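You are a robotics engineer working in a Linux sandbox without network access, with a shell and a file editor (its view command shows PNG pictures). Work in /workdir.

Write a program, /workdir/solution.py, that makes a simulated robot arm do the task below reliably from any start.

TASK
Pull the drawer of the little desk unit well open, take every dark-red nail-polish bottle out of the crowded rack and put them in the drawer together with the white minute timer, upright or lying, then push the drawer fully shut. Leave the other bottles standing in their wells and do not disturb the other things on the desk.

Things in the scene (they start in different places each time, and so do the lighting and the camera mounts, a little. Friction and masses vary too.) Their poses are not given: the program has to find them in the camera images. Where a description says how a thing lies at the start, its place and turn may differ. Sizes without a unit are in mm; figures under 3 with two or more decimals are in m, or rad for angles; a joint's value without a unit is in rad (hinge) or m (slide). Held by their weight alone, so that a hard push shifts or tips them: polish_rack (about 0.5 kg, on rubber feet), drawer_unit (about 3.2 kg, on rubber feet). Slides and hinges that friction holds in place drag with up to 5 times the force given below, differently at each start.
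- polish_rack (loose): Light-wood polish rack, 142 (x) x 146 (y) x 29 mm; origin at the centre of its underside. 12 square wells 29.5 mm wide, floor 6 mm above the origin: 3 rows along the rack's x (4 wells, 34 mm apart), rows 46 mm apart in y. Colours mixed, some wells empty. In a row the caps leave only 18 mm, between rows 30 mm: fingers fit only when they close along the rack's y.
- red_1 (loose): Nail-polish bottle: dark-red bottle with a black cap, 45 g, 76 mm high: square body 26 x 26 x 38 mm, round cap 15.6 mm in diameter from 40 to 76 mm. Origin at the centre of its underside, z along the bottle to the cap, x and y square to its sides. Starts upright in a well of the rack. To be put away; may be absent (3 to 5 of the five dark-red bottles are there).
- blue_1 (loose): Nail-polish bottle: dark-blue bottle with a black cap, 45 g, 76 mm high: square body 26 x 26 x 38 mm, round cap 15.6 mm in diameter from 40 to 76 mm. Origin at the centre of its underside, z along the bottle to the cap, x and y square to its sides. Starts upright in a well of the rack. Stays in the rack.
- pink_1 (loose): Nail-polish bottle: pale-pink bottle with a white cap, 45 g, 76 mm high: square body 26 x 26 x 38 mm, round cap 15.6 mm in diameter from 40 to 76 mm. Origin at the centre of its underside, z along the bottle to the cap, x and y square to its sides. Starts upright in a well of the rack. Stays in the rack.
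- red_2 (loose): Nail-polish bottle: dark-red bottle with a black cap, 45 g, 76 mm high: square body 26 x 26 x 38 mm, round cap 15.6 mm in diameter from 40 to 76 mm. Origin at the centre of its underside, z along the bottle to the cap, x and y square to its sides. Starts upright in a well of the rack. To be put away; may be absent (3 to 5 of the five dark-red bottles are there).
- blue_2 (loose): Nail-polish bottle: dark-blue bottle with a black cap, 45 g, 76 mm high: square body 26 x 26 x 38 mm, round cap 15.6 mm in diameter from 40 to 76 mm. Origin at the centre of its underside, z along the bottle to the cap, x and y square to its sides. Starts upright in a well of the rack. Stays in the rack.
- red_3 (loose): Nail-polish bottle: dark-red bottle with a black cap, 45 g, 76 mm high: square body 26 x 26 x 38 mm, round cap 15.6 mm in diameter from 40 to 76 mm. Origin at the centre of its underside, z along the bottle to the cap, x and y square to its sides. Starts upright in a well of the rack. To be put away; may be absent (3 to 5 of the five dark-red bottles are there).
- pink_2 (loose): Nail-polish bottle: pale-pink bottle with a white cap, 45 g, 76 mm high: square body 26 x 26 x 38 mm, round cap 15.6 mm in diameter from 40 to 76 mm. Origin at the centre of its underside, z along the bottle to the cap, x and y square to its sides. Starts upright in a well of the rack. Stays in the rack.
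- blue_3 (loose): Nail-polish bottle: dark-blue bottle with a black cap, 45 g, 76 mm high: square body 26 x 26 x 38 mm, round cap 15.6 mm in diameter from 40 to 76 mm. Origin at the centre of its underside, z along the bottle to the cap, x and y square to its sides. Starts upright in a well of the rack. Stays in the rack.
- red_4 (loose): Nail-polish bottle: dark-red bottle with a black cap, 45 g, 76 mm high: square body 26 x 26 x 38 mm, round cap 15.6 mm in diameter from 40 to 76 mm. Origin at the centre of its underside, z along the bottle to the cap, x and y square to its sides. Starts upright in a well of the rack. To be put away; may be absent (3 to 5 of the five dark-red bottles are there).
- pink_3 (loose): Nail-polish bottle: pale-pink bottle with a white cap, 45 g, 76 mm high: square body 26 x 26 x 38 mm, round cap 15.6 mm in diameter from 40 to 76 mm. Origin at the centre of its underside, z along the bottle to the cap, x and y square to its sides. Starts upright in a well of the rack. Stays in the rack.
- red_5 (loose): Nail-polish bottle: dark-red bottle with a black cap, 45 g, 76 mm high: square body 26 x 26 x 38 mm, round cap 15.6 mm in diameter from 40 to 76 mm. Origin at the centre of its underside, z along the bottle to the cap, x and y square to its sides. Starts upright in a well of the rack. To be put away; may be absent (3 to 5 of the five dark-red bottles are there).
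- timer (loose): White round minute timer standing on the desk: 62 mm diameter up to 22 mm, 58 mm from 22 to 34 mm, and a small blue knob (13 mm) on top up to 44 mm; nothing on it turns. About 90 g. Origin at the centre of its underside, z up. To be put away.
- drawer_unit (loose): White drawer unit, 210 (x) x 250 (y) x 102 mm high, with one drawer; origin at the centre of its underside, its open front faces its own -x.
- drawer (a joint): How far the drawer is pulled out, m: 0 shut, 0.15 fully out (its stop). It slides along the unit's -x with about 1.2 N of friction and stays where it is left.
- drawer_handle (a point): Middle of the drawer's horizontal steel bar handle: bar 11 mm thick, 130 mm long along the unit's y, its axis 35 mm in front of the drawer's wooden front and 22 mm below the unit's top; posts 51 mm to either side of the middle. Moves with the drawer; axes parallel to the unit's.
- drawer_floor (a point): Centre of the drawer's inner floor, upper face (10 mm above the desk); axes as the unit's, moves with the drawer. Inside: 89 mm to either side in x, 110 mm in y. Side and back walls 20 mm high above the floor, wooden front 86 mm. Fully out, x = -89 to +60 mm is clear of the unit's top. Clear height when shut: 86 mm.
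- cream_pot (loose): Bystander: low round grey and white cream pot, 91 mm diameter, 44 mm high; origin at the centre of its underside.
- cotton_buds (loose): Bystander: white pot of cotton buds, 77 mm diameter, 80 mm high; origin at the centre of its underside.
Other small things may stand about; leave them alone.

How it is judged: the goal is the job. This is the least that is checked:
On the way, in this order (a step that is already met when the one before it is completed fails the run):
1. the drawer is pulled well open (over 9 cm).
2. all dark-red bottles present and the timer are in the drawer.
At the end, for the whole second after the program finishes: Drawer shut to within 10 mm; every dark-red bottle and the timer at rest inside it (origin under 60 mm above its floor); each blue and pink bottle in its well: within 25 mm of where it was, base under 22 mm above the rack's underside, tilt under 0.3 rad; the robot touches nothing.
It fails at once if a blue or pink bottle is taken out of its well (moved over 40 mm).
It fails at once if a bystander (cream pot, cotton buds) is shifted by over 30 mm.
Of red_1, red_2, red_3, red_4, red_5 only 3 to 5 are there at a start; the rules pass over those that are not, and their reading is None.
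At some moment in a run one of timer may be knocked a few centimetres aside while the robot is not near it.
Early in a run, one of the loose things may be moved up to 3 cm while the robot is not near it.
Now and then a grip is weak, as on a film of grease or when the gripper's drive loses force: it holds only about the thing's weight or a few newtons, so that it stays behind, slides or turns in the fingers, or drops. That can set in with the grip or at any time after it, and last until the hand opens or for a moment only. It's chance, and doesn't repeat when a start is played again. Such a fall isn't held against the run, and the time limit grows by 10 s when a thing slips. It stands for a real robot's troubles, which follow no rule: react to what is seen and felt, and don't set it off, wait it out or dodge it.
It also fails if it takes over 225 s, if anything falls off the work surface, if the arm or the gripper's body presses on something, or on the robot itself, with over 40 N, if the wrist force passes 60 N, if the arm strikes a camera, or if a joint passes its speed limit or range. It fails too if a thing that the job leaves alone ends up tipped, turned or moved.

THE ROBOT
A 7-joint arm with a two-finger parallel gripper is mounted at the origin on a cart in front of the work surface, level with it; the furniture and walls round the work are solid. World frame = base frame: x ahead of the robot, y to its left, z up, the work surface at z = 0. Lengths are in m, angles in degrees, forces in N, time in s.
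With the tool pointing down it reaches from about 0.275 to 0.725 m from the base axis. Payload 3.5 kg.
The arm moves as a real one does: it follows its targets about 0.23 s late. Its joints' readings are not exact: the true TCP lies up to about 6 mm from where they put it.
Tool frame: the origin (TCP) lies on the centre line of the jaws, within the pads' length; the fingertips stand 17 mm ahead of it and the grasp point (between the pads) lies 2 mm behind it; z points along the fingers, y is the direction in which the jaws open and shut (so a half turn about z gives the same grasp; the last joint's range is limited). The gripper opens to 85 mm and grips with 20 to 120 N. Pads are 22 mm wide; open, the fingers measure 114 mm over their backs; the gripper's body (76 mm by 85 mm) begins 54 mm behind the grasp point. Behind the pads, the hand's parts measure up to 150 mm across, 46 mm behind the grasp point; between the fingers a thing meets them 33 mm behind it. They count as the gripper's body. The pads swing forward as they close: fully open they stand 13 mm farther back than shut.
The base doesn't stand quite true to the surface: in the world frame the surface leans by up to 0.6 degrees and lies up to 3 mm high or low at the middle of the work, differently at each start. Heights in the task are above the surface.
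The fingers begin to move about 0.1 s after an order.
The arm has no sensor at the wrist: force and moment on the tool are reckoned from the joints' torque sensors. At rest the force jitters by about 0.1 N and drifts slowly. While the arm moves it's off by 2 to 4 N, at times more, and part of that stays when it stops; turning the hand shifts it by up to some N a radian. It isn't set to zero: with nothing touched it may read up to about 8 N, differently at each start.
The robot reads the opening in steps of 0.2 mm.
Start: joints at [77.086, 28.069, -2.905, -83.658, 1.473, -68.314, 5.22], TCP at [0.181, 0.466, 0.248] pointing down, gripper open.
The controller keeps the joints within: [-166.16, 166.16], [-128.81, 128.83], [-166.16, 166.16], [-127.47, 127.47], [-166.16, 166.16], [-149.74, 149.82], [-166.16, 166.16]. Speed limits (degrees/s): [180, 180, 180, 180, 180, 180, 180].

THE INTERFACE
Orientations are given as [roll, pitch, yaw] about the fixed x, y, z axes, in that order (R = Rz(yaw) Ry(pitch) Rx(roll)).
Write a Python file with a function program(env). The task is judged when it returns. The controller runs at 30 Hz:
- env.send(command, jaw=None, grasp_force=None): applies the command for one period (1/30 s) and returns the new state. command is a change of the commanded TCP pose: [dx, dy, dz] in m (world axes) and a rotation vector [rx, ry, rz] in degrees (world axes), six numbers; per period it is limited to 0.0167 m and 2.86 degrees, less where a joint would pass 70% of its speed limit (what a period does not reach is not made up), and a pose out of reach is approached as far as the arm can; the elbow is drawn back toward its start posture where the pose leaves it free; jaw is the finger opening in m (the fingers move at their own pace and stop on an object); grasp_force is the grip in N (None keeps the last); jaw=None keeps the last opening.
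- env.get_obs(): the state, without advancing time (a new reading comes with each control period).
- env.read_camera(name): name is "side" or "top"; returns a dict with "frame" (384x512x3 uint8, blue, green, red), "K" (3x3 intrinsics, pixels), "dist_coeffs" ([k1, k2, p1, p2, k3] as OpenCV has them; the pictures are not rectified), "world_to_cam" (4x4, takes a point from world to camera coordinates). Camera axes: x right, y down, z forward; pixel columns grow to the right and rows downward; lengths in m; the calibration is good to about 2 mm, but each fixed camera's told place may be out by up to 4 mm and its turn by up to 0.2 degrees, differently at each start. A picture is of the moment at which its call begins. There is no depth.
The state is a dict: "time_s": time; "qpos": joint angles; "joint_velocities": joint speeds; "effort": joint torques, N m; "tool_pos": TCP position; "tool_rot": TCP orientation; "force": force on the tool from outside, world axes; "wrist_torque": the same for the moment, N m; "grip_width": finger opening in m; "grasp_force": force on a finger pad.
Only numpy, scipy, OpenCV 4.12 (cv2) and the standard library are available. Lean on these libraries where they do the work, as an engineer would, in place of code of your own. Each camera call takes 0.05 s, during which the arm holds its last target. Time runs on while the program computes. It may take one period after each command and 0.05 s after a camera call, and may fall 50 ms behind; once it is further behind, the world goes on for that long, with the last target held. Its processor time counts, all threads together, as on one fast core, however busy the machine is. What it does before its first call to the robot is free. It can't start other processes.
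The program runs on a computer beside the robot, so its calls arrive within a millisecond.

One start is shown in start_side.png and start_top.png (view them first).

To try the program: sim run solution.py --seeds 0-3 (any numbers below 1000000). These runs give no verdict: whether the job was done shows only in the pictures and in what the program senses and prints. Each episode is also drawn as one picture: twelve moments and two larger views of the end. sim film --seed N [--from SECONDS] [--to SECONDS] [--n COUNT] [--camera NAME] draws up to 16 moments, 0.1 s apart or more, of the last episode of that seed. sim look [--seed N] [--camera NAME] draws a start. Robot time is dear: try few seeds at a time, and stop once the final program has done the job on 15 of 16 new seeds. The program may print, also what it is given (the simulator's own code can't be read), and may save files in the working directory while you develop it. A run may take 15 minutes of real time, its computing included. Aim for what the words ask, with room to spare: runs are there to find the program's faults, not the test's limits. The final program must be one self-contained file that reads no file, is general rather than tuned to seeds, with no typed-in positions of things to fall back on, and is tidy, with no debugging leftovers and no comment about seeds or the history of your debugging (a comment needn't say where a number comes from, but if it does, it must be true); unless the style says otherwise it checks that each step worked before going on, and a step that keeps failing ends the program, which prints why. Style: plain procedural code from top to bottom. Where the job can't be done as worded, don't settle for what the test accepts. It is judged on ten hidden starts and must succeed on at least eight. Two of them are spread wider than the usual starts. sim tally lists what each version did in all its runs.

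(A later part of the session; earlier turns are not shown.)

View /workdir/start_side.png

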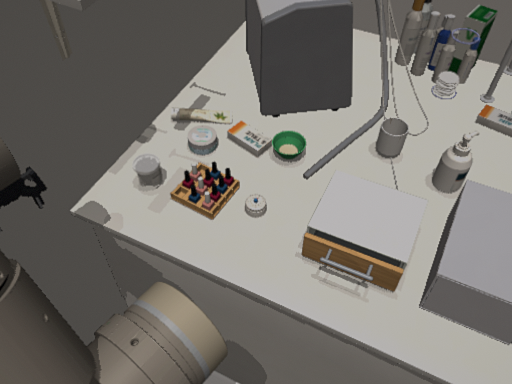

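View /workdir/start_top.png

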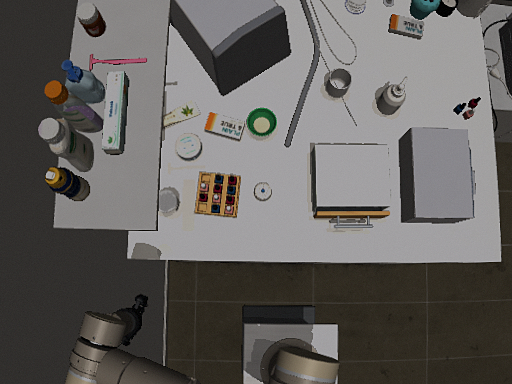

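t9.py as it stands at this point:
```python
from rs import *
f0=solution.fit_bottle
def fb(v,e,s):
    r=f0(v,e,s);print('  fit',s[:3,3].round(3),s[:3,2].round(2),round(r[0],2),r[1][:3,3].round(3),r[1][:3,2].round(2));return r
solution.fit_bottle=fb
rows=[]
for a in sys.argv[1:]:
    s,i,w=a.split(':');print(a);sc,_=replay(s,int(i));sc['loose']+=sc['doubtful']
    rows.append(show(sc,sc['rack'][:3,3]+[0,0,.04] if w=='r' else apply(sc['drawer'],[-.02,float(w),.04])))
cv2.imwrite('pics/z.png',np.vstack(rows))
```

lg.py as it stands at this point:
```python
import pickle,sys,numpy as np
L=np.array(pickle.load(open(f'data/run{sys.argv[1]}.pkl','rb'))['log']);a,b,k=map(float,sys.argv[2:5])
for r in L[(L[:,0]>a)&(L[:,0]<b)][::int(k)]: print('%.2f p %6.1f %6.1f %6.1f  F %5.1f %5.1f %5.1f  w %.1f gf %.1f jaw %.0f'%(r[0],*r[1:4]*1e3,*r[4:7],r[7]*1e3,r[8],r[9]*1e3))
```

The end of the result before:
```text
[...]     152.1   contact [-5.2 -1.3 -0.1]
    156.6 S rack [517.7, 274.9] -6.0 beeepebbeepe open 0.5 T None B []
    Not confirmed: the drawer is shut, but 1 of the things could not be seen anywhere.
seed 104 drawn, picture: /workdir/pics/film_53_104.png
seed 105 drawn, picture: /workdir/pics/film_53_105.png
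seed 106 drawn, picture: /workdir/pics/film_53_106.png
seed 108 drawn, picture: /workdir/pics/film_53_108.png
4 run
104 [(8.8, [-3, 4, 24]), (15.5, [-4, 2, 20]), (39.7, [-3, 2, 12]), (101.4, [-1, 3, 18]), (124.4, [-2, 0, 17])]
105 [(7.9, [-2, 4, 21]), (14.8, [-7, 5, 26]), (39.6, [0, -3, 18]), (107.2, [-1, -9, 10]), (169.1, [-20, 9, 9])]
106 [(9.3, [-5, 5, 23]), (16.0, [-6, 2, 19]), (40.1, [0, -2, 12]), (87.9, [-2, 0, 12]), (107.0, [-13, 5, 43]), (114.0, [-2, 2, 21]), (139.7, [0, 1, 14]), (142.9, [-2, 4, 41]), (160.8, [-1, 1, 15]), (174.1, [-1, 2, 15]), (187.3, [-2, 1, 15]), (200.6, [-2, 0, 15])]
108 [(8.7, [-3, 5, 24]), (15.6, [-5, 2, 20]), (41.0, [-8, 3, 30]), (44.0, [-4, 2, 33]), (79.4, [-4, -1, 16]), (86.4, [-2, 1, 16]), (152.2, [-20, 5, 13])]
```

```bash
cd /workdir; export OPENBLAS_NUM_THREADS=1; python3 t9.py 104:6:r 104:11:r 105:11:0 106:10:0; cp pics/z.png pics/z1.png; python3 t9.py 108:0:r 108:8:r 108:9:r 108:9:0; python3 lg.py 108 39.6 42 3; python3 lg.py 106 106 107.4 3
```

View /workdir/pics/z1.png

View /workdir/pics/z.png

```text
104:6:r
  fit [0.477 0.006 0.023] [-0.9  -0.15 -0.41] 0.67 [0.477 0.006 0.023] [-0.9  -0.15 -0.41]
  fit [0.478 0.25  0.024] [ 0. -0.  1.] 0.69 [0.483 0.251 0.018] [0.09 0.09 0.99]
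104:11:r
  fit [0.48  0.27  0.008] [0.65 0.11 0.75] 0.67 [0.481 0.27  0.008] [0.69 0.16 0.71]
  fit [ 0.435 -0.196  0.01 ] [ 0. -0.  1.] 0.48 [ 0.436 -0.196  0.013] [-0.06  0.    1.  ]
  fit [ 0.502 -0.104  0.03 ] [-0.91 -0.12 -0.4 ] 0.71 [ 0.502 -0.104  0.03 ] [-0.91 -0.12 -0.4 ]
105:11:0
  fit [ 0.505 -0.13   0.012] [-0.62 -0.09 -0.78] 0.63 [ 0.49  -0.134  0.021] [-0.21 -0.06 -0.97]
  fit [ 0.472 -0.143 -0.008] [-0.41  0.56  0.72] 0.52 [ 0.482 -0.139 -0.013] [-0.54  0.45  0.71]
  fit [ 0.518 -0.226  0.01 ] [0. 0. 1.] 0.68 [ 0.518 -0.226  0.013] [-0.03  0.    1.  ]
  fit [ 0.512 -0.173  0.01 ] [ 0. -0.  1.] 0.69 [ 0.517 -0.173  0.014] [-0.03  0.01  1.  ]
106:10:0
  fit [ 0.497 -0.207  0.01 ] [ 0. -0.  1.] 0.58 [ 0.498 -0.207  0.01 ] [-0.04  0.    1.  ]
  fit [ 0.575 -0.163  0.023] [-1.  0.  0.] 0.78 [ 0.576 -0.162  0.021] [-0.98 -0.02 -0.2 ]
  fit [ 0.561 -0.112  0.017] [0.07 0.96 0.26] 0.79 [ 0.556 -0.113  0.016] [0.06 0.95 0.29]
  fit [ 0.516 -0.131  0.01 ] [ 0. -0.  1.] 0.66 [ 0.516 -0.132  0.013] [-0.02  0.04  1.  ]
108:0:r
108:8:r
  fit [ 0.497 -0.247  0.01 ] [0. 0. 1.] 0.53 [ 0.499 -0.248  0.012] [-0.07  0.02  1.  ]
  fit [ 0.562 -0.174  0.01 ] [0. 0. 1.] 0.64 [ 0.564 -0.174  0.015] [-0.09 -0.02  1.  ]
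  fit [ 0.554 -0.127  0.01 ] [ 0. -0.  1.] 0.7 [ 0.556 -0.127  0.012] [-0.05 -0.    1.  ]
  fit [ 0.487 -0.183  0.104] [0. 0. 1.] 0.04 [ 0.501 -0.183  0.103] [-0.18  0.04  0.98]
  fit [ 0.487 -0.183  0.104] [0. 0. 1.] 0.04 [ 0.501 -0.183  0.103] [-0.18  0.04  0.98]
  fit [ 0.487 -0.183  0.104] [0. 0. 1.] 0.04 [ 0.501 -0.183  0.103] [-0.18  0.04  0.98]
  fit [ 0.487 -0.183  0.104] [0. 0. 1.] 0.04 [ 0.501 -0.183  0.103] [-0.18  0.04  0.98]
108:9:r
  fit [ 0.497 -0.247  0.01 ] [0. 0. 1.] 0.52 [ 0.499 -0.248  0.013] [-0.1   0.02  1.  ]
  fit [ 0.562 -0.174  0.01 ] [0. 0. 1.] 0.64 [ 0.565 -0.174  0.015] [-0.1  -0.02  0.99]
  fit [ 0.555 -0.127  0.01 ] [0. 0. 1.] 0.7 [ 0.556 -0.126  0.013] [-0.05 -0.    1.  ]
  fit [ 0.483 -0.175  0.11 ] [ 0.92  0.   -0.38] 0.01 [ 0.51  -0.178  0.103] [ 0.68  0.12 -0.72]
  fit [ 0.483 -0.175  0.11 ] [ 0.92  0.   -0.38] 0.01 [ 0.51  -0.178  0.103] [ 0.68  0.12 -0.72]
  fit [ 0.483 -0.175  0.11 ] [ 0.92  0.   -0.38] 0.01 [ 0.51  -0.178  0.103] [ 0.68  0.12 -0.72]
  fit [ 0.483 -0.175  0.11 ] [ 0.92  0.   -0.38] 0.01 [ 0.51  -0.178  0.103] [ 0.68  0.12 -0.72]
108:9:0
  fit [ 0.497 -0.247  0.01 ] [0. 0. 1.] 0.52 [ 0.499 -0.248  0.013] [-0.1   0.02  1.  ]
  fit [ 0.562 -0.174  0.01 ] [0. 0. 1.] 0.64 [ 0.565 -0.174  0.015] [-0.1  -0.02  0.99]
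  fit [ 0.555 -0.127  0.01 ] [0. 0. 1.] 0.7 [ 0.556 -0.126  0.013] [-0.05 -0.    1.  ]
  fit [ 0.483 -0.175  0.11 ] [ 0.92  0.   -0.38] 0.01 [ 0.51  -0.178  0.103] [ 0.68  0.12 -0.72]
  fit [ 0.483 -0.175  0.11 ] [ 0.92  0.   -0.38] 0.01 [ 0.51  -0.178  0.103] [ 0.68  0.12 -0.72]
  fit [ 0.483 -0.175  0.11 ] [ 0.92  0.   -0.38] 0.01 [ 0.51  -0.178  0.103] [ 0.68  0.12 -0.72]
  fit [ 0.483 -0.175  0.11 ] [ 0.92  0.   -0.38] 0.01 [ 0.51  -0.178  0.103] [ 0.68  0.12 -0.72]
39.63 p  713.3  163.8   48.0  F   5.0   0.8  -3.6  w 85.0 gf 0.0 jaw 85
39.73 p  713.3  163.8   45.5  F   4.9   0.9  -3.9  w 85.0 gf 0.0 jaw 85
39.83 p  713.3  163.8   43.0  F   4.4   1.4  -4.7  w 85.0 gf 0.0 jaw 85
39.93 p  713.3  163.8   40.5  F   4.9   1.4  -4.5  w 85.0 gf 0.0 jaw 85
40.03 p  713.3  163.8   38.0  F   4.8   1.3  -4.3  w 85.0 gf 0.0 jaw 85
40.13 p  713.3  163.8   35.5  F   5.6   2.0  -3.6  w 85.0 gf 0.0 jaw 85
40.23 p  713.3  163.8   33.0  F   4.7   1.7  -3.9  w 85.0 gf 0.0 jaw 85
40.33 p  713.3  163.8   30.5  F   4.6   1.6  -3.9  w 85.0 gf 0.0 jaw 85
40.43 p  713.3  163.8   28.0  F   3.7   1.4  -3.7  w 85.0 gf 0.0 jaw 85
40.53 p  713.1  163.8   25.9  F   3.7   2.0  -4.0  w 85.0 gf 0.0 jaw 85
40.63 p  713.2  163.8   25.3  F   3.6   1.6  -4.1  w 85.0 gf 0.0 jaw 85
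40.73 p  713.3  163.8   25.0  F   3.7   1.9  -3.8  w 85.0 gf 0.0 jaw 0
40.83 p  713.1  163.8   24.6  F   3.4   2.2  -3.8  w 72.7 gf 0.0 jaw 0
40.93 p  713.6  163.8   25.0  F   1.9   1.9  -4.1  w 60.4 gf 44.9 jaw 0
41.03 p  713.8  163.9   24.9  F   2.7   2.3  -0.6  w 60.4 gf 44.6 jaw 0
41.13 p  713.8  163.8   24.9  F   1.1   2.8   6.0  w 60.4 gf 45.1 jaw 0
41.23 p  713.8  163.8   24.9  F   2.6   2.7   2.5  w 60.4 gf 44.9 jaw 0
41.33 p  713.6  163.8   24.9  F   3.4   2.3  -0.2  w 60.4 gf 44.6 jaw 0
41.43 p  712.9  163.8   25.0  F   3.0   2.0  -5.7  w 60.4 gf 44.0 jaw 0
41.53 p  711.9  163.9   27.5  F   2.8   2.7  -6.7  w 60.4 gf 44.0 jaw 0
41.63 p  712.4  163.8   33.0  F   3.8   1.7  -7.5  w 60.4 gf 44.0 jaw 0
41.73 p  712.2  163.6   38.0  F   4.6   1.7  -8.1  w 60.4 gf 44.0 jaw 0
41.83 p  712.2  163.7   42.9  F   5.0   1.6  -8.0  w 60.4 gf 44.0 jaw 0
41.93 p  712.9  163.8   48.1  F   5.3   2.1  -7.0  w 60.4 gf 43.2 jaw 0
106.02 p  586.9  317.9   54.6  F   2.8  -1.1   2.8  w 85.0 gf 0.1 jaw 85
106.12 p  586.9  318.0   52.1  F   2.8  -1.4   2.6  w 85.0 gf 0.1 jaw 85
106.22 p  586.9  317.9   49.6  F   2.9  -1.9   1.9  w 85.0 gf 0.0 jaw 85
106.32 p  587.0  317.6   47.2  F   2.2  -1.9   2.2  w 85.0 gf 0.0 jaw 85
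106.42 p  587.0  317.7   44.7  F   2.4  -1.0   1.2  w 85.0 gf 0.0 jaw 85
106.52 p  587.1  317.5   42.2  F   2.4  -1.3   1.3  w 85.0 gf 0.0 jaw 85
106.62 p  587.0  317.5   39.7  F   2.7  -2.3   1.4  w 85.0 gf 0.0 jaw 85
106.72 p  586.9  317.4   38.1  F   2.6  -2.2   1.4  w 85.0 gf 0.0 jaw 85
106.82 p  587.0  317.5   37.8  F   2.5  -1.8   1.4  w 85.0 gf 0.0 jaw 0
106.92 p  587.0  318.4   37.9  F  -6.6   6.2  29.2  w 81.7 gf 15.8 jaw 0
107.02 p  587.4  320.6   40.1  F  -9.5   2.1  43.6  w 75.2 gf 57.7 jaw 0
107.12 p  587.4  320.6   40.2  F  -6.4   0.6  34.1  w 75.2 gf 55.4 jaw 0
107.22 p  587.4  320.5   40.2  F  -7.2   3.4  28.9  w 75.2 gf 52.4 jaw 0
107.32 p  587.2  320.4   40.3  F  -3.2   3.5  22.9  w 75.2 gf 50.1 jaw 0
```

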